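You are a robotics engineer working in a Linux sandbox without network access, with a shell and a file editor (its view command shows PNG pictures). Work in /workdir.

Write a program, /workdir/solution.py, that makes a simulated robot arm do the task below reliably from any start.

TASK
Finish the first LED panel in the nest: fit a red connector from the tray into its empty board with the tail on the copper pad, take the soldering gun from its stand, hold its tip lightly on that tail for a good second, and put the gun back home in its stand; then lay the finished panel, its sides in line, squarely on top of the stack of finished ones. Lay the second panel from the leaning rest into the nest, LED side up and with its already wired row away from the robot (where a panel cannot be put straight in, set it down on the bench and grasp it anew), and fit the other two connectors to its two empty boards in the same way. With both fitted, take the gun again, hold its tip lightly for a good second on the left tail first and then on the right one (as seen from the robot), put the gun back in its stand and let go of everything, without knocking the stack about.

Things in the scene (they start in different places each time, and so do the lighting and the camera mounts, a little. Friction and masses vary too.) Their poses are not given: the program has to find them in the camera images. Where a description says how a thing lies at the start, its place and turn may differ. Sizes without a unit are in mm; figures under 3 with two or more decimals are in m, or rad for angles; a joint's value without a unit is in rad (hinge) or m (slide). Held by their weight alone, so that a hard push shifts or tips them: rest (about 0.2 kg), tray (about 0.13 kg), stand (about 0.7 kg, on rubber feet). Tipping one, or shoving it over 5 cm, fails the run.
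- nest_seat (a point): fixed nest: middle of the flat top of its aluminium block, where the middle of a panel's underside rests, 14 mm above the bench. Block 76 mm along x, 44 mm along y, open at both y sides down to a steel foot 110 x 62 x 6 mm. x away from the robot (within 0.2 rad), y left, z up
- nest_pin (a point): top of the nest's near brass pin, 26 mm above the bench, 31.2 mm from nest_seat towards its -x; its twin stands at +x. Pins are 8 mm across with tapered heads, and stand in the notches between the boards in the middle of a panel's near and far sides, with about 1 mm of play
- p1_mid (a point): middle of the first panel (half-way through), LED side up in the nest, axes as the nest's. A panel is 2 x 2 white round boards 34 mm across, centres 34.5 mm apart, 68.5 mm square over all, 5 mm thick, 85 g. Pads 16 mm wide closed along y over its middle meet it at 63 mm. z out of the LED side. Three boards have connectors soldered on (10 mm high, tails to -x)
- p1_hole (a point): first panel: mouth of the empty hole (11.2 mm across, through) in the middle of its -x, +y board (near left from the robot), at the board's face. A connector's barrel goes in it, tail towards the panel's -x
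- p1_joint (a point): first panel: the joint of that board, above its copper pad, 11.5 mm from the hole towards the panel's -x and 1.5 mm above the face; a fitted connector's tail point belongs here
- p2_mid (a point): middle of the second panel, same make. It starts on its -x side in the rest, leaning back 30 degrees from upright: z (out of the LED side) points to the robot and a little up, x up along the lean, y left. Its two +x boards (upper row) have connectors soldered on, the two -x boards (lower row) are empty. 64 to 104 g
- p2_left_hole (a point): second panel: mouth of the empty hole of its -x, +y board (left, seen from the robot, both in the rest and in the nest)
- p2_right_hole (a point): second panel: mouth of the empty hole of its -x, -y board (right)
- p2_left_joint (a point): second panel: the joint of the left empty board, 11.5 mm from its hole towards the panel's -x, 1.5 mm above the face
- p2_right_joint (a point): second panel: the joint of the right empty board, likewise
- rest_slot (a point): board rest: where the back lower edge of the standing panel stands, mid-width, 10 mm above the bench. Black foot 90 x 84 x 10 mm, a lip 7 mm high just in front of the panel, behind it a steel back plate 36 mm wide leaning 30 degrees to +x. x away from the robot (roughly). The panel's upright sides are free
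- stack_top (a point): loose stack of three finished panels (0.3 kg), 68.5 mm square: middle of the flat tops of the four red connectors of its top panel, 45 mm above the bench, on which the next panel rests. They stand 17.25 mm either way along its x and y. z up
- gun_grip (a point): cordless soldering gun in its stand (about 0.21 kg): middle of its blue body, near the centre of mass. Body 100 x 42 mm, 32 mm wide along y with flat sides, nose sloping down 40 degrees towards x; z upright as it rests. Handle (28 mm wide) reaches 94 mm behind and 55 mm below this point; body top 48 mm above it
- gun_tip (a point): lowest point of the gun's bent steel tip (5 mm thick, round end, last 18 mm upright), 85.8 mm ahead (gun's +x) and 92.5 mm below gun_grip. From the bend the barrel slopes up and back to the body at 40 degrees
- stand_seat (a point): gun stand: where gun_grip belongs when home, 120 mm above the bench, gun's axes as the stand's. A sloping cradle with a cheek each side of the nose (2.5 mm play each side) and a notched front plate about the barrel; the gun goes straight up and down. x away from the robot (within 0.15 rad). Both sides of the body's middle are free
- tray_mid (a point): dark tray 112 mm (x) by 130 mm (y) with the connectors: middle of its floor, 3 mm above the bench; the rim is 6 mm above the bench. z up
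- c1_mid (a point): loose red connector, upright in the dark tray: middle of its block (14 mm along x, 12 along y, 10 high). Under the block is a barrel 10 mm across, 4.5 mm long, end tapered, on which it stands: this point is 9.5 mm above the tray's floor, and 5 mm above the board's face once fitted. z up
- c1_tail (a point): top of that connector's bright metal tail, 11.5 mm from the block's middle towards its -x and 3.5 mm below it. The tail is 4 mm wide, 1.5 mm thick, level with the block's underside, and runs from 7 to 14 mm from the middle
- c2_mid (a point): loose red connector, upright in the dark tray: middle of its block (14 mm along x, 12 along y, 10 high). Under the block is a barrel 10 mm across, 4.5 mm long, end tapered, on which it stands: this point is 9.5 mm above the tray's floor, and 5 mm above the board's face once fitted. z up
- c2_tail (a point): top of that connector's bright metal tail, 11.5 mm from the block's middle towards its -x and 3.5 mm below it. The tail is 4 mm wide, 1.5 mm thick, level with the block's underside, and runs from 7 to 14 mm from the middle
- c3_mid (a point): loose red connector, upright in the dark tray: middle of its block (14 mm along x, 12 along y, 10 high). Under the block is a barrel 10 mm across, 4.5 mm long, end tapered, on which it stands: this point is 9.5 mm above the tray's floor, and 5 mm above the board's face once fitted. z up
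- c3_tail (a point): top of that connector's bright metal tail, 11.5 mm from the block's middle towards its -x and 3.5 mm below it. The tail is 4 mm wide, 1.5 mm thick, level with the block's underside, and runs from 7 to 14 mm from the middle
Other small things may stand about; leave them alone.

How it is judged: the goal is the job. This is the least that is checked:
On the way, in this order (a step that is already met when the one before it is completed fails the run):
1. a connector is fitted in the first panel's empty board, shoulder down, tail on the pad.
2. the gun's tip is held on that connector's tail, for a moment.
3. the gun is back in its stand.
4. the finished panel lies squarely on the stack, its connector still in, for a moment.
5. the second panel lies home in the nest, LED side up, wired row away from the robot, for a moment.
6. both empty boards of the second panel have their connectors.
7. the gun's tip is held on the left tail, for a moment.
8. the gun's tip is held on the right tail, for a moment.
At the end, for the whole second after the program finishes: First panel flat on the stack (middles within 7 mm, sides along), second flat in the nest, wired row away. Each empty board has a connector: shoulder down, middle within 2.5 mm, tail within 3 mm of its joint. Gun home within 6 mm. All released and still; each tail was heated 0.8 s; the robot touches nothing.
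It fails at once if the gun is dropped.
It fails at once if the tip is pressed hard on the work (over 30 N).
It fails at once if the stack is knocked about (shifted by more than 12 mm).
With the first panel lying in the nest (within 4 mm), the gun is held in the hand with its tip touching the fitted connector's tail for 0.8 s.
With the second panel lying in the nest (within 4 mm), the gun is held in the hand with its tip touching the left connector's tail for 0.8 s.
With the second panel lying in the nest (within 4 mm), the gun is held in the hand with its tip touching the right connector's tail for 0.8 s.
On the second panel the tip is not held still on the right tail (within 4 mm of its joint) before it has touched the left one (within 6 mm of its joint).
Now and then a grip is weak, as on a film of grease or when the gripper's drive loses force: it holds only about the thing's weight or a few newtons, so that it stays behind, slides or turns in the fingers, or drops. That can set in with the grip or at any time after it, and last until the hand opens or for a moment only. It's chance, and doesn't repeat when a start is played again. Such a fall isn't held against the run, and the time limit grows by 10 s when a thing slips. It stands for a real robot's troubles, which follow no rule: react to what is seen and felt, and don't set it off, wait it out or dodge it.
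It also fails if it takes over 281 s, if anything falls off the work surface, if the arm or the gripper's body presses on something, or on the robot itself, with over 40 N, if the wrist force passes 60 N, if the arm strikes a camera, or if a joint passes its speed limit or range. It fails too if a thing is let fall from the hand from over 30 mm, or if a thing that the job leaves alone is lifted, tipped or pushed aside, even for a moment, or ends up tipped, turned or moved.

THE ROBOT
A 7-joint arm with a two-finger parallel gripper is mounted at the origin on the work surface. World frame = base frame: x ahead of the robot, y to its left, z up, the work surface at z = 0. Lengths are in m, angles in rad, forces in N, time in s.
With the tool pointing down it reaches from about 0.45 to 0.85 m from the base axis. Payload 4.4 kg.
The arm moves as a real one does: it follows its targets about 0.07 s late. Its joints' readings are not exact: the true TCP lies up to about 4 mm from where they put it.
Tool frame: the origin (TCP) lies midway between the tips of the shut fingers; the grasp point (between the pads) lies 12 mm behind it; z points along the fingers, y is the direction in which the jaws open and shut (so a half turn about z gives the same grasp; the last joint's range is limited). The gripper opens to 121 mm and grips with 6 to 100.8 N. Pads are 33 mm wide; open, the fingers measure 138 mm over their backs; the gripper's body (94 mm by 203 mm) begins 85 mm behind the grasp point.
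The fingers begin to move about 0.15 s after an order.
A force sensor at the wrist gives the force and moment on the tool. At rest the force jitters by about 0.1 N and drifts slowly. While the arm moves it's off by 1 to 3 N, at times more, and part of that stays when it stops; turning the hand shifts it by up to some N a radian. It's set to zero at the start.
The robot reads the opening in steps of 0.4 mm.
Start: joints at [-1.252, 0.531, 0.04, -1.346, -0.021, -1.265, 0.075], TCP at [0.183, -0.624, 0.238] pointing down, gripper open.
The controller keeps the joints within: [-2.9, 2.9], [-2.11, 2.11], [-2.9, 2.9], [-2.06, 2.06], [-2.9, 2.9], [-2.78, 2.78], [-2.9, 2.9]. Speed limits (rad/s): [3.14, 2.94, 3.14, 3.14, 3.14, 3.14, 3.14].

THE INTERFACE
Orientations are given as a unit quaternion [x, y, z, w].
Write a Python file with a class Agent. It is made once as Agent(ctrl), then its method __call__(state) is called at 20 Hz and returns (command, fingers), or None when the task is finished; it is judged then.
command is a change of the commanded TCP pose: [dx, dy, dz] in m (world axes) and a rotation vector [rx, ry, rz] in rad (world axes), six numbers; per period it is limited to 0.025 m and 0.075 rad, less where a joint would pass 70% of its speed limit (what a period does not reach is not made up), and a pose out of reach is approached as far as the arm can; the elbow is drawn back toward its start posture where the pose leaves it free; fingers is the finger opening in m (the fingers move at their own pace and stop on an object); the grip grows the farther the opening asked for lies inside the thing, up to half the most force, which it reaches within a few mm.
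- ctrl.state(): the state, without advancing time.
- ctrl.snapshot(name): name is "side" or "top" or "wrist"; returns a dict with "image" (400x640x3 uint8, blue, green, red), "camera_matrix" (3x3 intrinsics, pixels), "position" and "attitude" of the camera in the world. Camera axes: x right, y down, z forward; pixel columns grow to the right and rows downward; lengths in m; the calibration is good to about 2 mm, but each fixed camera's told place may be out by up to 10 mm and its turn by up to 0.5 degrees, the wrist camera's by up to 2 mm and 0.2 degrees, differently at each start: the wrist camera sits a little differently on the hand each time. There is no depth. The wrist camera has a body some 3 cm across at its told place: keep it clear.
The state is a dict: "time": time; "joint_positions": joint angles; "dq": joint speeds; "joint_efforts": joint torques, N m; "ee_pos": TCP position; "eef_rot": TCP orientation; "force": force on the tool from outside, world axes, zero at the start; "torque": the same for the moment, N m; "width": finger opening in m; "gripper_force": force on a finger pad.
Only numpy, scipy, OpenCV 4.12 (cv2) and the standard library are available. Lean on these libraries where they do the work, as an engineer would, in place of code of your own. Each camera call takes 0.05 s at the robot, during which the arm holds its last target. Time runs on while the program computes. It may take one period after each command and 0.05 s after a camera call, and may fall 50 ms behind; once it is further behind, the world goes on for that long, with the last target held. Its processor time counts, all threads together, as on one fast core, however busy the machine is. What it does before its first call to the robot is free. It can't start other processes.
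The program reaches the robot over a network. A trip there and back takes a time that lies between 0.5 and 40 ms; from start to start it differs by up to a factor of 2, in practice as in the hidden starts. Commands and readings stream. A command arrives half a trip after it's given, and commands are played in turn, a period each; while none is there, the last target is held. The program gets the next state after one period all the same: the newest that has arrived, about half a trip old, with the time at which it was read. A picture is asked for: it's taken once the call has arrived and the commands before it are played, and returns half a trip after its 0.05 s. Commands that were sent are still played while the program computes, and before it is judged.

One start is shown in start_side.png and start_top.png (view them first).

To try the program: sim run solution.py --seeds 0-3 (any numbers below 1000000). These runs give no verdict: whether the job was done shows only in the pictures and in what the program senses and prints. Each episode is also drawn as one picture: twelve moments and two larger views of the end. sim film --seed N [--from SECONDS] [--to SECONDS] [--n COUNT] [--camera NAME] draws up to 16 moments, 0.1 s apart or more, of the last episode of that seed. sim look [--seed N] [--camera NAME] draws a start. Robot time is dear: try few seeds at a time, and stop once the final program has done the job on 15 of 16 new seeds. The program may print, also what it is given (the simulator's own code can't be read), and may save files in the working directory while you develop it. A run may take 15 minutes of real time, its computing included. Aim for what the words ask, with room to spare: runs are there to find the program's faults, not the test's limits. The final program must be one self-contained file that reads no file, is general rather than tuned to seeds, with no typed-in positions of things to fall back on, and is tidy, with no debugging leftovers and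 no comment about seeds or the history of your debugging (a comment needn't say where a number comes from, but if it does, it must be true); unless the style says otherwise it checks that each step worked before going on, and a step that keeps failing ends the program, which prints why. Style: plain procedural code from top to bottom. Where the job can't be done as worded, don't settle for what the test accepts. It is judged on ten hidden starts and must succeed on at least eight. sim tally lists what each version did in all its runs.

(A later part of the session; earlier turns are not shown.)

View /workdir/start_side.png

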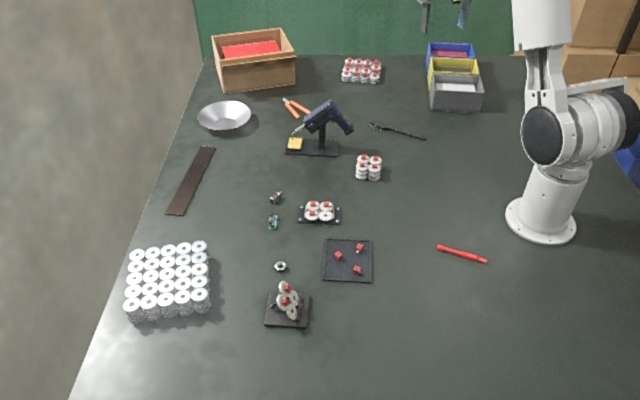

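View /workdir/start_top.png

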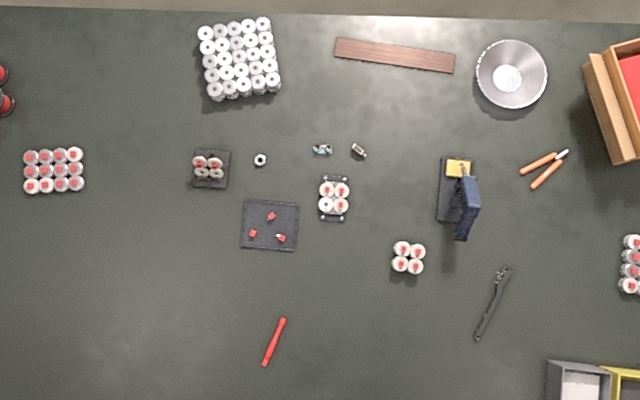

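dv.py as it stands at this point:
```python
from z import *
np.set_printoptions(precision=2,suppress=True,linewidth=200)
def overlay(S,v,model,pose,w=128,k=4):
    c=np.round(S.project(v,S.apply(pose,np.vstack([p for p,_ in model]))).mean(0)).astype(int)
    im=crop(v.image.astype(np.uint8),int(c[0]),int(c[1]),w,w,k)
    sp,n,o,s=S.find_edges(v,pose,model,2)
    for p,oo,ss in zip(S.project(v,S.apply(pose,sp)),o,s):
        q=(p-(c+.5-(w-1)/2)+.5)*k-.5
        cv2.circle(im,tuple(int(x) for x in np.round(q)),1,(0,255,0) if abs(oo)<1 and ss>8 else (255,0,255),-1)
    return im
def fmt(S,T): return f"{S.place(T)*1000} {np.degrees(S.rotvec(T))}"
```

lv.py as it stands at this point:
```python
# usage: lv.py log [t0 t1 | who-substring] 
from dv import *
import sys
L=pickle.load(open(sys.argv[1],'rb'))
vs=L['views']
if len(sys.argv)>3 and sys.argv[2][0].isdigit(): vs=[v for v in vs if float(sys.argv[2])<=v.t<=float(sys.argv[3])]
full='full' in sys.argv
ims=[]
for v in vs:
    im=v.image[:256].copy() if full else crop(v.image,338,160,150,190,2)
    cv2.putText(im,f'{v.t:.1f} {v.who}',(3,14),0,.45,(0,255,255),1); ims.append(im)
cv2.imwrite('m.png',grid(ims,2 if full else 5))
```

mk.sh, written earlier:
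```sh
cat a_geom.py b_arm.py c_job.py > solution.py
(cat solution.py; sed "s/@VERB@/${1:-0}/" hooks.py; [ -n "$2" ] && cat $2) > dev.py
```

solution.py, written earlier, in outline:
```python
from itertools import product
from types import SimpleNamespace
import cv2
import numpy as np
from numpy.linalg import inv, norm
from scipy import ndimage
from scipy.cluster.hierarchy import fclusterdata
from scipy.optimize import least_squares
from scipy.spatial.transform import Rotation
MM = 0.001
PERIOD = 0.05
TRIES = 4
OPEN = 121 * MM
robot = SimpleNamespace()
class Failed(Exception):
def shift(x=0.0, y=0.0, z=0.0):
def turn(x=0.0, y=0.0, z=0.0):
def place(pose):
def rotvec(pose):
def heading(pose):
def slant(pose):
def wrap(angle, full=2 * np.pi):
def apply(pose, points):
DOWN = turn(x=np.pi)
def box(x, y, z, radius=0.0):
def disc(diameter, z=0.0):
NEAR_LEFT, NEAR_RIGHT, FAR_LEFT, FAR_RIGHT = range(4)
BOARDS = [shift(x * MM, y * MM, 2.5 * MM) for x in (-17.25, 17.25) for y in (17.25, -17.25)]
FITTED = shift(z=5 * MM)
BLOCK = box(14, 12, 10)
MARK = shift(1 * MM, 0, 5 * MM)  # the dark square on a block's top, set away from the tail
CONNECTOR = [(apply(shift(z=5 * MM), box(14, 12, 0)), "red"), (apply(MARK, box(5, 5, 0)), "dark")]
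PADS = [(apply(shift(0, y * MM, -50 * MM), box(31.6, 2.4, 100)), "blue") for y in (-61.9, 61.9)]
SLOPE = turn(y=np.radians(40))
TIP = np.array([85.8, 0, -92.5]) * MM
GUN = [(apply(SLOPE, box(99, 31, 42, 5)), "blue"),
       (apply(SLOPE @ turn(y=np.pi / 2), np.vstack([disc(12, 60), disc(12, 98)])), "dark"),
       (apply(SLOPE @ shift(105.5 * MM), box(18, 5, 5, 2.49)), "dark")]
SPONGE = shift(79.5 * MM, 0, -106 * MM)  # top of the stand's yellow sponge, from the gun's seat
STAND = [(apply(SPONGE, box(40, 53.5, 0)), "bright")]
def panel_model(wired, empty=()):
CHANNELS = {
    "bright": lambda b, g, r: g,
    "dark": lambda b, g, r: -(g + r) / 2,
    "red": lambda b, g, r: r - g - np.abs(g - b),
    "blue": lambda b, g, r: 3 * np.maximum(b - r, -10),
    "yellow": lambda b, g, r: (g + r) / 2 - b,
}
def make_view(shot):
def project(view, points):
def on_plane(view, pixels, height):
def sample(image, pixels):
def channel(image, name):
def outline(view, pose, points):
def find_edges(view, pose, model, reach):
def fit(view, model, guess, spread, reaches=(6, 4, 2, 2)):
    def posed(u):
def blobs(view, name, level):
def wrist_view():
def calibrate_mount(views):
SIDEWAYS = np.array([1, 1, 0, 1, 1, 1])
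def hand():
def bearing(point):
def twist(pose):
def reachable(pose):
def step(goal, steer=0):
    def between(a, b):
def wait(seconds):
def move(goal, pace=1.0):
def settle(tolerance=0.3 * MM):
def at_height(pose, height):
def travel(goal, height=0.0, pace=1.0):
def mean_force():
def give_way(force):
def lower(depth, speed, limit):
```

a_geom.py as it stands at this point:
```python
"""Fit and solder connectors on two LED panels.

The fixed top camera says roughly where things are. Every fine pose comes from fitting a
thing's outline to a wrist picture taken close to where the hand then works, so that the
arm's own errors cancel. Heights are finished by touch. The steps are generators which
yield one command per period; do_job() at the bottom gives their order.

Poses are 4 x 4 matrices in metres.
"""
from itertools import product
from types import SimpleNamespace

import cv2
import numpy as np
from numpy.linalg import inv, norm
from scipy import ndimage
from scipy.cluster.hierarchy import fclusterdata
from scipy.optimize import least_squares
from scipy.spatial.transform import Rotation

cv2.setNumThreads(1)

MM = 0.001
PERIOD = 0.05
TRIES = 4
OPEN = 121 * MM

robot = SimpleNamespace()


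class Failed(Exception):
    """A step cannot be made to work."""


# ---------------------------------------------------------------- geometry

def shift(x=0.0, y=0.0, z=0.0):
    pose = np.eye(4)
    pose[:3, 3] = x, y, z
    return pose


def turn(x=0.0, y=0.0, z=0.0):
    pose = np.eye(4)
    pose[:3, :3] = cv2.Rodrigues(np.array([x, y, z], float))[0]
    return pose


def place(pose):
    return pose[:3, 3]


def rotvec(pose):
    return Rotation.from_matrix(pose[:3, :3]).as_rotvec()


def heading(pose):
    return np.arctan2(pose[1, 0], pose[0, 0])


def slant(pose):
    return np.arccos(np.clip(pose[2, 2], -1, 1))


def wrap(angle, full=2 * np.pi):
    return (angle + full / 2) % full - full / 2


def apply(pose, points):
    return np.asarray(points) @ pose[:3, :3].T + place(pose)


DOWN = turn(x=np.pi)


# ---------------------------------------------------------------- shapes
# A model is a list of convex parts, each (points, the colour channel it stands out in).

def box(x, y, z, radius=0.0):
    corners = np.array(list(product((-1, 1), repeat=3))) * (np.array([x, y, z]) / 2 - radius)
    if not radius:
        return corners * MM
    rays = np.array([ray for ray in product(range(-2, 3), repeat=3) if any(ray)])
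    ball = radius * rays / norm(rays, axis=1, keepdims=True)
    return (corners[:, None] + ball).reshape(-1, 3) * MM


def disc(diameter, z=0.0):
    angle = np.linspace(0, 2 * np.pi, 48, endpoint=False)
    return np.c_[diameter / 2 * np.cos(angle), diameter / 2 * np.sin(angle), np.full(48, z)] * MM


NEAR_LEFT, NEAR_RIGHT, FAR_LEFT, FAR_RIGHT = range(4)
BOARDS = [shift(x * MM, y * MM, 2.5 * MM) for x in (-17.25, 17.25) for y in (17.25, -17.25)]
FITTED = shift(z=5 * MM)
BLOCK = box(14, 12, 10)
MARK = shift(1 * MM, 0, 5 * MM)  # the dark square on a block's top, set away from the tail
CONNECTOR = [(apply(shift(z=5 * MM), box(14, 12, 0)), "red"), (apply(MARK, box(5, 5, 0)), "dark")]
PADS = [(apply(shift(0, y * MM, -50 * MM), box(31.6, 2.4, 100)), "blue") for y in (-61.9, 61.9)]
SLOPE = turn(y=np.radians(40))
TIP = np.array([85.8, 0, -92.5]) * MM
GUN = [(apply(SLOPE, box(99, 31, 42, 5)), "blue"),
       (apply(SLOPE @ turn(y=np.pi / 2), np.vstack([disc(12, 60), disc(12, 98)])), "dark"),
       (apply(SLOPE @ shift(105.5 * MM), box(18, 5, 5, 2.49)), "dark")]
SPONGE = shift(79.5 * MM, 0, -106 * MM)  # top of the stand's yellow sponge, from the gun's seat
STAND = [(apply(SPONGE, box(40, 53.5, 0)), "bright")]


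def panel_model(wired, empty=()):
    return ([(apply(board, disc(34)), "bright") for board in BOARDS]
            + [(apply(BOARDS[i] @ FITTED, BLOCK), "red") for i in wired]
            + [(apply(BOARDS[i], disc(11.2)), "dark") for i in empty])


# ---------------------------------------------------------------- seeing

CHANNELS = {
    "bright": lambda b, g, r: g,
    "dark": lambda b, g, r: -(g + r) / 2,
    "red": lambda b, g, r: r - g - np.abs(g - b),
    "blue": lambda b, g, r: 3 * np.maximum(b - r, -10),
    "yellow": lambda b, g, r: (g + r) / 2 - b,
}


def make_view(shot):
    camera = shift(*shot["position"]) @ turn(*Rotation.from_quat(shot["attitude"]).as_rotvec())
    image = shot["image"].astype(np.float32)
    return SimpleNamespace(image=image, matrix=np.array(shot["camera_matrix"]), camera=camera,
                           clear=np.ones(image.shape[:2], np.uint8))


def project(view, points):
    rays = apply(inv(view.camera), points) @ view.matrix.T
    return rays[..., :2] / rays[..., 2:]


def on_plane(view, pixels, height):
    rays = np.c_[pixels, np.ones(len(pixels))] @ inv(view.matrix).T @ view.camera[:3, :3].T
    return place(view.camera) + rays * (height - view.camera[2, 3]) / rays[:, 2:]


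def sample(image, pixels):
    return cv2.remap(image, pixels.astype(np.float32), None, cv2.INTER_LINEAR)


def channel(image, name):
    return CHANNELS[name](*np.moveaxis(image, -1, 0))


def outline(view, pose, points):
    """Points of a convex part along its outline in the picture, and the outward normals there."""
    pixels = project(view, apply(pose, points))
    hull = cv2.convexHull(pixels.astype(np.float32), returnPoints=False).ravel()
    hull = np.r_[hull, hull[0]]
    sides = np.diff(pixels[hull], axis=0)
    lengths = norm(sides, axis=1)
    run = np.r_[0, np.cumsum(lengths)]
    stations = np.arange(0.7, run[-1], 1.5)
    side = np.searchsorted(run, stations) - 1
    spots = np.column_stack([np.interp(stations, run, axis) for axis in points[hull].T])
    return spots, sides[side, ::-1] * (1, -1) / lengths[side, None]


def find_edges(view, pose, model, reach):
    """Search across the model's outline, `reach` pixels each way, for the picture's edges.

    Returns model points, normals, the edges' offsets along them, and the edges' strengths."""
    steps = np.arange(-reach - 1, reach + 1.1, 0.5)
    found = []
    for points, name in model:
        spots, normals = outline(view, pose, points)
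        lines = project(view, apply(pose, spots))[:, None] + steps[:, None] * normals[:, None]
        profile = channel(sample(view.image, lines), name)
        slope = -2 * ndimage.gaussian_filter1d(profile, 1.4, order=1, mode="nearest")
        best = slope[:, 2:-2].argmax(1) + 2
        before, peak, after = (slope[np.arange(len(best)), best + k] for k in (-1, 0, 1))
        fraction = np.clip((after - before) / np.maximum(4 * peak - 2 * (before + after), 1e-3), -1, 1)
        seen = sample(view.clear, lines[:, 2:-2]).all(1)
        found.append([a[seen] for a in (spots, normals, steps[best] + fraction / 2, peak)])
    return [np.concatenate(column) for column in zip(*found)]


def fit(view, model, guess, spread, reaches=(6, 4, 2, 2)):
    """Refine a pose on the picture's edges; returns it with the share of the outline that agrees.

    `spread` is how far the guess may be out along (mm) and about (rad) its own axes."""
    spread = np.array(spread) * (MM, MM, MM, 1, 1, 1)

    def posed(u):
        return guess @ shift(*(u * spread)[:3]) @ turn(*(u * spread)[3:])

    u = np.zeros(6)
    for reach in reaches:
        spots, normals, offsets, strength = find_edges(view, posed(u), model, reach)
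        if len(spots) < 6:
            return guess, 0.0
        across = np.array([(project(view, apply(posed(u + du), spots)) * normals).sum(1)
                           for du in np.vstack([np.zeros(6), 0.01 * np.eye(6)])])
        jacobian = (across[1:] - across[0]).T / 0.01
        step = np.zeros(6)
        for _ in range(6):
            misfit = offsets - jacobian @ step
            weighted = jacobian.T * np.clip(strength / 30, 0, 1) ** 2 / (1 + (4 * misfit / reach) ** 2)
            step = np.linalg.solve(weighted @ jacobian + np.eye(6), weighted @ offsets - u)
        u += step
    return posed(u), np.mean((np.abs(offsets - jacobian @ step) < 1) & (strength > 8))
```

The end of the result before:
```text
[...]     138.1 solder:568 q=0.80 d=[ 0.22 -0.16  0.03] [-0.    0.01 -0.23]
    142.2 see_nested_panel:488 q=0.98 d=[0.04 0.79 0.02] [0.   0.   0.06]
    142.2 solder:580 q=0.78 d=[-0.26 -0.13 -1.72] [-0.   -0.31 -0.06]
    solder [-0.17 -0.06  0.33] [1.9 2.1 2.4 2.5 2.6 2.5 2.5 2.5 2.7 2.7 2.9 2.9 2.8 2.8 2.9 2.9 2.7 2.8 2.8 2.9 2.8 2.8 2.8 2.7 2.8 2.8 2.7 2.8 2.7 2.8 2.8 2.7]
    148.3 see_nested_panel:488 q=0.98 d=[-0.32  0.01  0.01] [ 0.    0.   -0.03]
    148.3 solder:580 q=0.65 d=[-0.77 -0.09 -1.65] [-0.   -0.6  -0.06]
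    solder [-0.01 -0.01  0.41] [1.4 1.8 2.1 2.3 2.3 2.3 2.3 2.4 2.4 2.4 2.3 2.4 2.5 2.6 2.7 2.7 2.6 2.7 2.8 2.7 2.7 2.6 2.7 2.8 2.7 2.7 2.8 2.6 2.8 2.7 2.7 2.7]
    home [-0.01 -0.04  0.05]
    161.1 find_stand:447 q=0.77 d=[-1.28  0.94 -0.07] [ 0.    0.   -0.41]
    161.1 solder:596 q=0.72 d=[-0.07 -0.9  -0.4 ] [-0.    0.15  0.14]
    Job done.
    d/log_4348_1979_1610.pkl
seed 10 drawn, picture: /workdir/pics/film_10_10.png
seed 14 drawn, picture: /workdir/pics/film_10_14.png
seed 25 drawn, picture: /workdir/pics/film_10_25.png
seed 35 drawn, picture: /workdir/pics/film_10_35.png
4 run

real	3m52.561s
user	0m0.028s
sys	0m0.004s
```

```bash
cd /workdir; cat > gl.py <<'E'
# grip summary for logs
from dv import *
import sys
for f in sys.argv[1:]:
    L=pickle.load(open(f,'rb')); S=L['states']; print(f)
    t=np.array([s['time'] for s in S]);F=np.array([s['gripper_force'] for s in S]);w=np.array([s['width'] for s in S])*1000
    from scipy import ndimage
    lab,n=ndimage.label(F>0.05)
    for sl, in ndimage.find_objects(lab):
        a=F[sl]
        if len(a)>16: print(f' {t[sl][0]:.1f}-{t[sl][-1]:.1f} F first',a[:7].round(),'min',a[8:-6].min().round(1),'w',w[sl][8:-6].min().round(1),w[sl][8:-6].max().round(1))
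E
python3 gl.py d/log_4225* d/log_4968*
sed -i 's|"dark": lambda b, g, r: -(g + r) / 2|"dark": lambda b, g, r: -r|' a_geom.py; sh mk.sh
cat > t5.py <<'E'
from dv import *
import solution as S,glob
from solution import *
ims=[]
for f in sorted(glob.glob('d/log_*')):
    L=pickle.load(open(f,'rb')); print(f)
    V={v.t:v for v in L['views']}
    for v in V.values(): v.image=v.image.astype(np.float32)
    for t,w,m,g,T,q in L['fits']:
        if w=='solder:568':
            ref=V[t]; held=inv(ref.hand)@fit(ref,GUN,ref.hand@inv(GUN_GRIP),(3,.2,.3,0,.01,.003),(4,3,3))[0]
            for v in V.values():
                if t<=v.t<t+24 and v.who[:6]=='solder' and v.width<.04:
                    T,q=fit(v,GUN,v.hand@held,(3,0,5,0,.05,0),(6,4,3,3)); d=inv(v.hand@held)@T
                    print(v.who,fmt(S,d),round(q,2),'tip',(apply(d,TIP)-TIP)*1000)
    N=L['scene'].nest
    for v,z in [(L['views'][2],7)]+[(v,7) for v in V.values() if v.who.endswith(':660')]:
        u,w=np.meshgrid(np.arange(60,10,-.2),np.arange(35,-35,-.2),indexing='ij')
        im=sample(v.image,project(v,apply(N,np.stack([u,w,0*u+z-16.5],-1)/1000))).astype(np.uint8)
        im[::25,::4]=(0,0,255);im[::4,::25]=(0,0,255);ims.append(im)
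cv2.imwrite('m.png',grid(ims[1:],4))
E
python3 t5.py
```

View /workdir/m.png

```text
d/log_4225_1976_1343.pkl
 16.5-23.1 F first [50. 50. 50. 50. 50. 50. 50.] min 50.4 w 11.3 11.3
 29.9-60.1 F first [50. 50. 50. 50. 50. 50. 50.] min 50.1 w 31.8 31.8
 66.9-73.1 F first [10. 50. 50. 50. 50. 50. 50.] min 6.4 w 65.6 67.5
 83.4-94.4 F first [14. 50. 50. 50. 33. 22. 21.] min 21.1 w 65.6 66.3
 105.8-114.6 F first [51. 50. 50. 50. 50. 50. 50.] min 50.4 w 11.3 11.3
 127.0-130.5 F first [51. 50. 50. 50. 50. 50. 50.] min 50.4 w 11.3 11.3
d/log_4968_1388_1515.pkl
 16.4-23.3 F first [50. 50. 50. 50. 50. 50. 50.] min 50.4 w 11.3 11.3
 30.0-57.0 F first [50. 50. 50. 50. 50. 50. 50.] min 50.4 w 31.8 31.8
 63.5-70.5 F first [51. 50. 50. 50. 50. 50. 50.] min 50.0 w 66.3 66.3
 80.9-89.8 F first [51. 50. 50. 50. 50. 50. 50.] min 8.7 w 60.9 66.3
 98.2-105.1 F first [50. 50. 50. 50. 50. 50. 50.] min 50.4 w 11.3 11.3
 115.0-122.4 F first [50. 50. 50. 50. 50. 50. 50.] min 50.4 w 11.3 11.3
 129.0-150.2 F first [50. 50. 50. 50. 50. 50. 50.] min 50.3 w 31.8 31.8
d/log_4064_1957_264.pkl
d/log_4225_1976_1343.pkl
solder:567 [-0.37  0.   -3.06] [ 0.   -0.76  0.  ] 0.68 tip [ 0.85  0.   -1.91]
solder:572 [-0.47  0.   -4.74] [-0.   -0.95 -0.  ] 0.65 tip [ 1.05  0.   -3.31]
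solder:578 [-0.68  0.   -3.74] [ 0.  -1.1  0. ] 0.72 tip [ 1.08  0.   -2.08]
solder:585 [-0.68  0.   -4.29] [-0.   -1.67 -0.  ] 0.64 tip [ 1.98  0.   -1.76]
d/log_4348_1979_1610.pkl
solder:567 [ 0.07  0.   -0.19] [ 0.    0.15 -0.  ] 0.79 tip [-0.18  0.   -0.42]
solder:572 [-0.13  0.   -1.75] [ 0.   -0.17 -0.  ] 0.71 tip [ 0.14 -0.   -1.5 ]
solder:578 [-0.6   0.   -1.17] [-0.  -0.5  0. ] 0.77 tip [ 0.21  0.   -0.41]
solder:585 [-0.85  0.   -1.65] [-0.   -0.88  0.  ] 0.72 tip [ 0.55  0.   -0.33]
solder:567 [0.2  0.   1.21] [0.   0.41 0.  ] 0.81 tip [-0.46  0.    0.6 ]
solder:572 [ 0.1  -0.   -0.99] [-0.    0.01 -0.  ] 0.73 tip [ 0.08 -0.   -1.  ]
solder:578 [-0.27  0.   -0.65] [-0.   -0.38  0.  ] 0.76 tip [ 0.34  0.   -0.08]
solder:585 [-0.61  0.   -0.48] [ 0.   -0.79 -0.  ] 0.75 tip [ 0.66 -0.    0.71]
solder:578 [-0.69  0.   -0.56] [ 0.   -0.49  0.  ] 0.67 tip [0.1  0.   0.18]
solder:585 [-0.72  0.   -0.29] [-0.   -1.11 -0.  ] 0.64 tip [1.05 0.   1.39]
solder:588 [ 0.17 -0.   -0.58] [ 0.    0.15 -0.  ] 0.77 tip [-0.07 -0.   -0.8 ]
d/log_4968_1388_1515.pkl
solder:567 [-0.61 -0.   -4.58] [-0.   -1.33 -0.  ] 0.69 tip [ 1.51 -0.   -2.57]
solder:572 [-0.48  0.   -4.28] [-0.   -0.69 -0.  ] 0.75 tip [ 0.63  0.   -3.23]
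solder:578 [-0.51  0.   -3.72] [-0.  -1.4 -0. ] 0.58 tip [ 1.72 -0.   -1.59]
solder:585 [-0.94  0.   -4.87] [ 0.   -3.44 -0.  ] 0.56 tip [ 4.45 -0.    0.45]
solder:588 [-0.48  0.   -4.45] [-0.  -0.7  0. ] 0.74 tip [ 0.64  0.   -3.4 ]
solder:567 [-0.67  0.   -5.06] [ 0.   -1.22 -0.  ] 0.68 tip [ 1.27 -0.   -3.21]
solder:572 [-0.42  0.   -3.45] [-0.  -0.6 -0. ] 0.69 tip [ 0.55 -0.   -2.54]
solder:578 [-0.67  0.   -3.65] [ 0.   -1.56 -0.  ] 0.59 tip [ 1.81  0.   -1.29]
solder:585 [-0.97 -0.   -4.38] [-0.   -2.94 -0.  ] 0.56 tip [ 3.67 -0.    0.15]
solder:578 [-0.74  0.   -3.74] [-0.   -1.87  0.  ] 0.57 tip [ 2.24  0.   -0.89]
solder:585 [-0.82  0.   -3.86] [-0.   -2.53 -0.  ] 0.57 tip [ 3.18 -0.    0.02]
solder:588 [-0.43  0.   -3.39] [-0.   -0.57  0.  ] 0.72 tip [ 0.49 -0.   -2.53]
d/log_5195_1371_1450.pkl
solder:567 [-0.33  0.   -2.09] [ 0.   -0.76 -0.  ] 0.74 tip [ 0.89  0.   -0.95]
solder:572 [-0.05  0.   -1.45] [-0.   -0.43 -0.  ] 0.72 tip [ 0.65  0.   -0.79]
solder:578 [0.31 0.   1.71] [0.   0.42 0.  ] 0.73 tip [-0.36  0.    1.08]
solder:585 [0.07 0.   0.57] [ 0.    0.13 -0.  ] 0.71 tip [-0.14 -0.    0.38]
solder:588 [-0.04  0.   -1.4 ] [-0.   -0.41  0.  ] 0.68 tip [ 0.63 -0.   -0.78]
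solder:567 [-0.25 -0.   -1.97] [ 0.   -0.51  0.  ] 0.76 tip [ 0.57 -0.   -1.2 ]
solder:572 [-0.2  -0.   -2.15] [ 0.   -0.44  0.  ] 0.73 tip [ 0.51 -0.   -1.49]
solder:578 [-0.08  0.    1.14] [0.   0.02 0.  ] 0.71 tip [-0.11  0.    1.11]
solder:585 [ 0.13 -0.    1.79] [ 0.    0.23 -0.  ] 0.68 tip [-0.24 -0.    1.45]
solder:578 [-0.24 -0.    0.1 ] [-0.   -0.32 -0.  ] 0.67 tip [ 0.27 -0.    0.58]
solder:585 [0.07 0.   1.67] [-0.   -0.38 -0.  ] 0.7 tip [0.68 0.   2.24]
solder:588 [-0.2   0.   -2.13] [-0.   -0.46  0.  ] 0.71 tip [ 0.54 -0.   -1.43]
```

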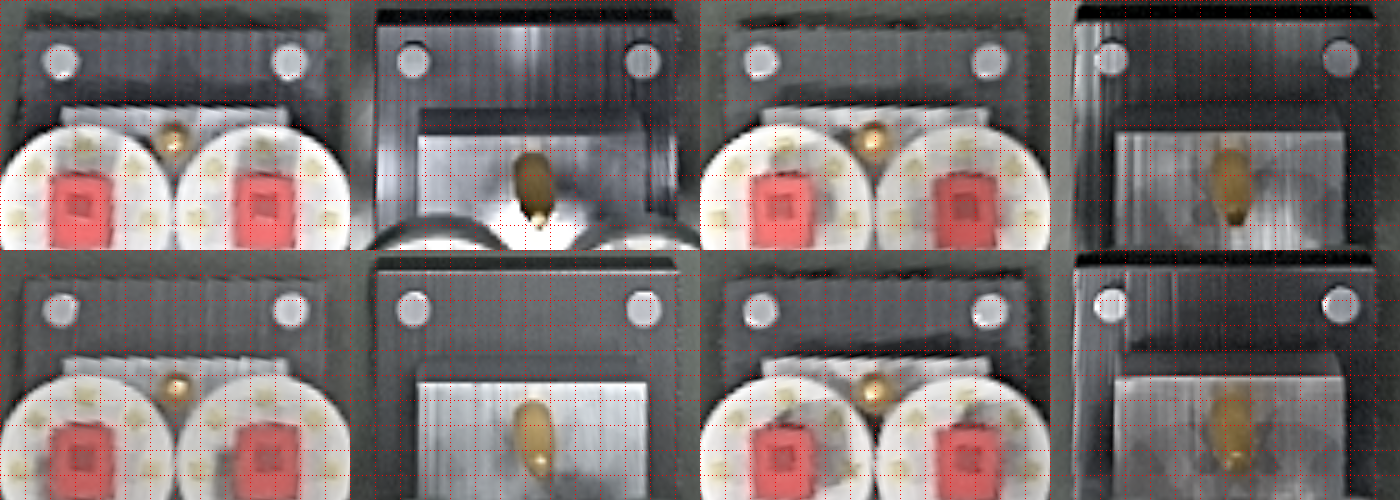

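```bash
cd /workdir; cat > tr.py <<'E'
from dv import *
import sys
L=pickle.load(open(sys.argv[1],'rb'))
for s in [s for s in L['states'] if float(sys.argv[2])<=s['time']<=float(sys.argv[3])][::int(sys.argv[4])]:
    print(f"{s['time']:.2f} p{s['ee_pos']*1000} e{(s['ee_pos']-s['target'][:3,3])*1000} f{s['force']} w {s['width']*1000:.1f}/{s['fingers']*1000:.0f} F {s['gripper_force']:.1f}")
E
python3 tr.py d/log_4968* 87.5 90.2 2; echo; python3 tr.py d/log_4225* 66.7 73.3 3;echo; python3 tr.py d/log_4225* 83.3 94.6 6; python3 lv.py d/log_4968* 78 93; sim film --seed 14 --from 88.4 --to 90.1 --n 12 --camera wrist
```

```text
87.53 p[571.02 -58.57  23.99] e[0.53 0.02 2.98] f[-0.66 -0.48 -1.18] w 66.3/60 F 50.0
87.62 p[570.43 -58.78  21.66] e[-0.06 -0.19  0.83] f[-0.37  0.02 -1.63] w 66.3/60 F 50.0
87.72 p[570.71 -58.76  21.37] e[ 0.22 -0.16  0.54] f[-0.1   0.21 -1.4 ] w 66.3/60 F 50.0
87.83 p[570.73 -58.55  21.2 ] e[0.23 0.05 0.38] f[-0.21  0.34 -1.38] w 66.3/60 F 50.0
87.92 p[570.54 -58.46  20.76] e[ 0.05  0.13 -0.06] f[-0.12  0.45 -1.35] w 66.3/60 F 50.0
88.03 p[570.66 -58.4   20.37] e[ 0.17  0.19 -0.45] f[-0.11  0.25 -1.29] w 66.3/60 F 50.0
88.12 p[570.84 -58.35  20.25] e[ 0.35  0.24 -0.57] f[-0.03  0.18 -1.34] w 66.3/60 F 50.0
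88.22 p[570.74 -58.4   20.46] e[ 0.25  0.2  -0.37] f[ 0.03  0.4  -1.26] w 66.3/60 F 50.0
88.33 p[570.55 -58.35  20.53] e[ 0.06  0.25 -0.3 ] f[-0.11  0.31 -1.58] w 66.3/60 F 50.0
88.42 p[570.48 -58.54  20.6 ] e[-0.01  0.06 -0.22] f[ 0.05  0.02 -1.32] w 66.3/60 F 50.0
88.53 p[570.4  -58.71  20.61] e[-0.09 -0.12 -0.22] f[-0.02  0.27 -1.25] w 66.3/60 F 50.0
88.62 p[570.38 -58.75  20.64] e[-0.11 -0.15 -0.19] f[-0.    0.04 -1.34] w 66.3/60 F 50.0
88.72 p[570.37 -58.77  20.66] e[-0.12 -0.17 -0.17] f[ 0.14  0.02 -1.16] w 66.3/60 F 50.0
88.83 p[570.35 -58.83  20.67] e[-0.14 -0.23  0.35] f[ 0.18  0.01 -1.18] w 66.3/60 F 50.0
88.92 p[570.32 -58.84  20.66] e[-0.17 -0.25  0.84] f[ 0.04  0.08 -1.14] w 66.3/60 F 50.0
89.03 p[570.36 -58.67  20.66] e[-0.13 -0.07  1.33] f[-0.03  0.13 -1.02] w 66.3/60 F 50.0
89.12 p[570.79 -58.58  20.19] e[0.3  0.02 1.36] f[-0.05  0.14 -1.07] w 66.3/60 F 50.0
89.22 p[570.94 -58.52  19.54] e[0.45 0.08 1.22] f[ 0.06  0.17 -0.92] w 66.3/60 F 50.0
89.33 p[570.59 -58.89  18.97] e[ 0.09 -0.3   1.14] f[ 1.05 -1.35 -0.98] w 62.5/60 F 8.7
89.42 p[569.85 -59.2   18.39] e[-0.63 -0.57  1.07] f[-1.91 -2.59  0.88] w 60.9/60 F 25.8
89.53 p[569.64 -59.29  18.07] e[-0.78 -0.6   1.25] f[-3.28 -3.56  2.6 ] w 60.9/60 F 28.2
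89.62 p[569.69 -59.29  17.81] e[-0.73 -0.59  0.99] f[-3.52 -3.84  4.35] w 60.9/84 F 29.3
89.72 p[569.69 -59.34  17.71] e[-0.73 -0.64  0.89] f[-3.67 -4.1   4.32] w 60.9/84 F 29.3
89.83 p[570.96 -58.52  16.89] e[0.54 0.17 0.07] f[ 0.38  0.22 -0.81] w 71.0/84 F 0.0
89.92 p[571.01 -58.34  16.64] e[ 0.59  0.35 -0.18] f[ 0.08 -0.03 -0.26] w 81.9/84 F 0.0
90.03 p[570.96 -58.29  16.59] e[ 0.54  0.41 -1.64] f[-0.   -0.11 -0.2 ] w 83.8/84 F 0.0
90.12 p[570.67 -58.12  16.97] e[ 0.25  0.57 -8.77] f[ 0.36 -0.28 -1.24] w 83.8/84 F 0.0

66.74 p[561.82  51.24   9.2 ] e[ 0.03  0.02 -0.21] f[ 1.66  1.25 -0.38] w 83.8/60 F 0.0
66.89 p[561.69  51.18   9.2 ] e[-0.1  -0.05 -0.21] f[1.38 2.65 0.03] w 67.5/60 F 9.8
67.04 p[561.66  51.17   9.15] e[-0.14 -0.06 -0.26] f[ 2.05  1.51 -0.42] w 66.3/60 F 50.0
67.19 p[561.64  51.16   9.17] e[-0.16 -0.07 -0.23] f[ 1.95  1.34 -0.34] w 66.3/60 F 50.0
67.40 p[561.58  51.15   9.15] e[-0.21 -0.08 -1.  ] f[ 1.87  1.21 -0.28] w 66.7/60 F 28.5
67.55 p[561.08  51.16  10.  ] e[-0.71 -0.07 -8.32] f[ 1.95  0.8  -1.41] w 67.5/60 F 6.4
67.70 p[560.97  51.11  19.99] e[ -0.82  -0.12 -16.21] f[ 1.55  1.11 -2.06] w 65.6/60 F 50.1
67.85 p[562.14  51.27  40.58] e[  0.35   0.04 -17.63] f[ 0.78  1.62 -1.63] w 65.6/60 F 50.1
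68.00 p[562.76  51.33  63.34] e[  0.97   0.1  -12.74] f[ 2.32  0.05 -0.25] w 65.6/60 F 50.1
68.15 p[562.51  51.33  79.51] e[ 0.72  0.11 -4.74] f[0.78 1.67 0.65] w 65.6/60 F 50.1
68.30 p[561.77  51.21  84.93] e[ 0.02  0.02 -0.07] f[ 1.64  1.58 -0.66] w 65.6/60 F 50.1
68.45 p[561.47  51.09  85.06] e[1.88 2.37 0.06] f[ 1.54  1.75 -1.03] w 65.6/60 F 50.1
68.60 p[557.85  48.6   84.07] e[ 6.2   8.88 -0.93] f[ 1.79  1.54 -1.99] w 65.6/60 F 50.1
68.75 p[548.32  37.84  84.1 ] e[11.59 15.04 -0.9 ] f[ 1.68  1.37 -0.99] w 65.6/60 F 50.1
68.90 p[532.07  18.47  84.68] e[16.32 19.47 -0.32] f[ 2.26 -0.75 -1.77] w 65.6/60 F 50.1
69.05 p[510.03  -6.75  84.92] e[18.95 22.24 -0.08] f[ 2.52  0.7  -1.  ] w 65.6/60 F 50.1
69.20 p[484.91 -35.36  85.15] e[19.06 22.25  0.15] f[ 0.45 -0.83 -2.15] w 65.6/60 F 50.1
69.35 p[459.85 -63.93  85.31] e[16.53 19.24  0.31] f[ 1.68 -0.44 -2.1 ] w 65.6/60 F 50.1
69.50 p[438.31 -88.59  85.27] e[12.11 14.    0.27] f[ 1.1   0.54 -1.65] w 65.6/60 F 50.1
69.65 p[ 422.73 -106.4    85.01] e[6.77 7.82 0.01] f[ 1.06  0.32 -0.47] w 65.6/60 F 50.1
69.80 p[ 414.22 -116.11   84.83] e[ 2.06  2.41 -0.17] f[ 0.07  0.23 -1.98] w 65.6/60 F 50.1
69.95 p[ 411.75 -118.74   84.67] e[-0.11  0.13 -0.19] f[ 1.03  0.29 -0.96] w 65.6/60 F 50.1
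70.10 p[ 412.05 -118.76   84.3 ] e[0.19 0.11 5.  ] f[ 1.33  0.56 -0.16] w 65.6/60 F 50.1
70.25 p[ 412.18 -119.25   77.65] e[ 0.32 -0.38 10.4 ] f[ 1.73  1.18 -1.05] w 65.6/60 F 50.1
70.40 p[ 411.06 -119.06   64.55] e[-0.79 -0.19  5.75] f[ 1.64  0.58 -2.08] w 65.6/60 F 50.1
70.55 p[ 410.85 -118.68   57.1 ] e[-1.01  0.19 -0.73] f[ 1.38 -0.01 -1.93] w 65.6/60 F 50.1
70.70 p[ 411.62 -118.86   57.21] e[-0.23  0.01 -0.62] f[ 1.56  0.48 -1.15] w 65.6/60 F 50.1
70.92 p[ 412.11 -118.84   58.09] e[0.26 0.03 2.58] f[ 1.54  0.39 -1.09] w 65.6/60 F 50.1
71.07 p[ 413.19 -119.21   54.99] e[ 1.33 -0.34  7.77] f[1.39 0.41 0.2 ] w 65.6/60 F 50.1
71.22 p[ 411.26 -118.52   46.89] e[-0.59  0.35  0.06] f[ 1.79  1.67 -2.75] w 65.6/60 F 50.1
71.37 p[ 411.24 -118.68   46.25] e[-0.62  0.18 -0.57] f[ 1.47  0.79 -1.48] w 65.6/60 F 50.1
71.52 p[ 411.66 -118.74   46.82] e[-0.19  0.13 -0.  ] f[ 1.5   0.9  -1.33] w 65.6/60 F 50.1
71.67 p[ 411.9  -118.79   47.09] e[0.05 0.08 0.26] f[ 1.71  0.91 -0.89] w 65.6/60 F 50.1
71.82 p[ 411.89 -118.76   47.07] e[0.04 0.11 0.24] f[ 1.67  0.76 -0.97] w 65.6/60 F 50.1
71.97 p[ 411.97 -118.73   47.03] e[0.11 0.14 0.8 ] f[ 1.53  0.85 -0.75] w 65.6/60 F 50.1
72.12 p[ 412.31 -118.97   46.91] e[ 0.45 -0.1   1.29] f[ 1.83  0.73 -0.69] w 65.6/60 F 50.1
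72.27 p[ 412.24 -119.04   46.21] e[ 0.39 -0.17  1.19] f[ 1.59  0.46 -1.42] w 65.6/60 F 50.1
72.42 p[ 412.21 -119.1    45.48] e[ 0.36 -0.23  1.05] f[ 1.92  0.63 -0.9 ] w 65.6/60 F 50.1
72.57 p[ 411.71 -118.98   44.74] e[-0.14 -0.11  0.91] f[ 1.48  0.72 -1.03] w 65.6/60 F 50.1
72.72 p[ 411.57 -118.93   44.09] e[-0.28 -0.06  0.87] f[ 1.81  0.77 -0.58] w 65.6/60 F 50.1
72.87 p[ 411.6  -119.04   43.52] e[-0.26 -0.17  0.89] f[ 1.75  0.55 -0.86] w 65.6/60 F 50.1
73.02 p[ 411.58 -119.05   43.23] e[-0.28 -0.18  0.6 ] f[1.82 0.59 4.61] w 66.0/84 F 50.1
73.17 p[ 411.83 -118.93   43.05] e[-0.02 -0.06  0.43] f[ 1.76  0.44 -0.21] w 74.9/84 F 0.0

83.30 p[586.52 341.75  30.51] e[ 0.09 -0.   -0.01] f[-0.81  1.07  0.08] w 81.5/60 F 0.0
83.60 p[586.4  341.57  30.42] e[-0.03 -0.17 -0.1 ] f[-1.38  1.43 -0.37] w 66.0/60 F 32.5
83.96 p[586.29 341.5   30.34] e[-0.87 -0.15 -1.43] f[-1.14  0.99 -0.61] w 66.3/60 F 21.1
84.26 p[591.21 340.43  38.76] e[-3.72 -0.14 -6.52] f[-0.71  2.29 -0.12] w 66.3/60 F 21.1
84.56 p[599.1  339.64  52.22] e[ 0.23 -0.37  0.07] f[-0.39  0.67 -0.58] w 65.6/60 F 50.3
84.86 p[598.55 338.75  54.72] e[ -0.32  -1.27 -10.88] f[-1.06  0.56 -1.07] w 65.6/60 F 50.3
85.16 p[599.06 340.89  90.03] e[  0.18   0.87 -15.7 ] f[-0.88  0.43 -1.49] w 65.6/60 F 50.3
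85.46 p[598.73 341.21 123.05] e[-0.15  1.2  -1.85] f[-0.4   1.53  0.74] w 65.6/60 F 50.3
85.76 p[598.87 339.33 124.63] e[ 0.2   0.79 -0.37] f[-0.83  1.16 -1.18] w 65.6/60 F 50.3
86.06 p[597.87 332.7  124.58] e[ 0.9   5.98 -0.42] f[-0.04  1.91 -0.9 ] w 65.6/60 F 50.3
86.36 p[594.24 310.92 124.64] e[ 1.23 11.95 -0.36] f[-0.94  1.86  0.02] w 65.6/60 F 50.3
86.66 p[588.83 273.46 125.13] e[ 1.93 17.14  0.13] f[ 0.39  0.49 -0.51] w 65.6/60 F 50.3
86.96 p[582.44 223.88 126.44] e[ 2.99 19.6   1.44] f[ 1.09  1.75 -1.55] w 65.6/60 F 50.3
87.26 p[574.99 169.52 126.36] e[ 3.19 18.69  1.36] f[ 1.33 -0.7  -0.39] w 65.6/60 F 50.3
87.56 p[567.65 119.7  125.83] e[ 2.51 15.44  0.83] f[ 2.45  1.13 -2.1 ] w 65.6/60 F 50.3
87.86 p[561.95  80.76 125.41] e[1.54 9.59 0.41] f[ 3.94  1.15 -2.88] w 65.6/60 F 50.3
88.16 p[558.64  57.55 125.24] e[0.65 3.26 0.24] f[ 2.6   0.56 -2.3 ] w 65.6/60 F 50.3
88.46 p[557.52  50.36 125.01] e[ 0.08 -0.12  0.01] f[ 2.9   1.61 -2.4 ] w 65.6/60 F 50.3
88.76 p[557.63  50.07 124.26] e[ 0.19 -0.39  7.12] f[ 2.33  1.48 -1.64] w 65.6/60 F 50.3
89.06 p[557.31  49.9   95.45] e[-0.13 -0.56 18.93] f[ 2.44  1.84 -1.18] w 65.6/60 F 50.3
89.36 p[556.75  50.7   47.6 ] e[-0.69  0.24 11.71] f[ 2.91  1.79 -3.24] w 65.6/60 F 50.3
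89.66 p[557.62  50.4   27.9 ] e[ 0.18 -0.06 -0.13] f[ 1.87  1.15 -2.92] w 65.6/60 F 50.3
90.03 p[557.81  50.12  27.04] e[1.63 0.05 2.14] f[ 1.92  1.35 -2.03] w 65.6/60 F 50.3
90.33 p[555.79  49.51  24.08] e[ 0.35 -0.34  1.  ] f[ 2.97  1.97 -2.12] w 65.6/60 F 50.3
90.62 p[555.38  50.    22.31] e[-0.05  0.16 -0.77] f[ 2.69  1.75 -2.04] w 65.6/60 F 50.3
90.92 p[555.38  49.94  22.71] e[-0.05  0.09 -0.37] f[ 2.68  1.7  -1.82] w 65.6/60 F 50.3
91.22 p[555.34  49.8   22.97] e[-0.09 -0.05 -0.11] f[ 2.58  1.56 -1.89] w 65.6/60 F 50.3
91.53 p[555.5   49.76  23.43] e[ 0.06 -0.09  0.61] f[ 2.67  1.42 -2.05] w 65.6/60 F 50.3
91.83 p[555.59  49.81  23.22] e[ 0.15 -0.03  1.89] f[ 2.71  1.25 -2.  ] w 65.6/60 F 50.3
92.12 p[555.73  49.88  21.05] e[0.29 0.04 1.22] f[ 2.95  1.43 -1.78] w 65.6/60 F 50.3
92.42 p[555.23  49.83  19.37] e[-0.21 -0.01  1.04] f[ 2.65  1.89 -1.84] w 65.6/60 F 50.3
92.72 p[555.32  49.78  17.82] e[-0.12 -0.07  1.  ] f[ 2.57  1.18 -1.69] w 65.6/60 F 50.3
93.03 p[555.38  49.83  16.3 ] e[-0.06 -0.01  0.97] f[ 2.5   1.25 -2.16] w 65.6/60 F 50.3
93.33 p[555.42  49.83  14.8 ] e[-0.02 -0.01  0.97] f[ 2.71  1.19 -2.  ] w 65.6/60 F 50.3
93.62 p[555.4   49.82  13.28] e[-0.04 -0.03  0.95] f[ 2.66  1.28 -1.78] w 65.6/60 F 50.3
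93.92 p[555.41  49.89  11.82] e[-0.02  0.05  0.99] f[ 2.61  1.81 -1.81] w 65.6/60 F 50.3
94.22 p[555.35  49.83  10.44] e[-0.09 -0.02  1.11] f[2.7  1.73 1.43] w 65.6/60 F 50.1
94.53 p[555.64  49.93   9.78] e[0.2  0.09 0.45] f[ 3.05  1.41 -0.99] w 74.5/84 F 0.0
picture: /workdir/pics/part_0_14.png
```

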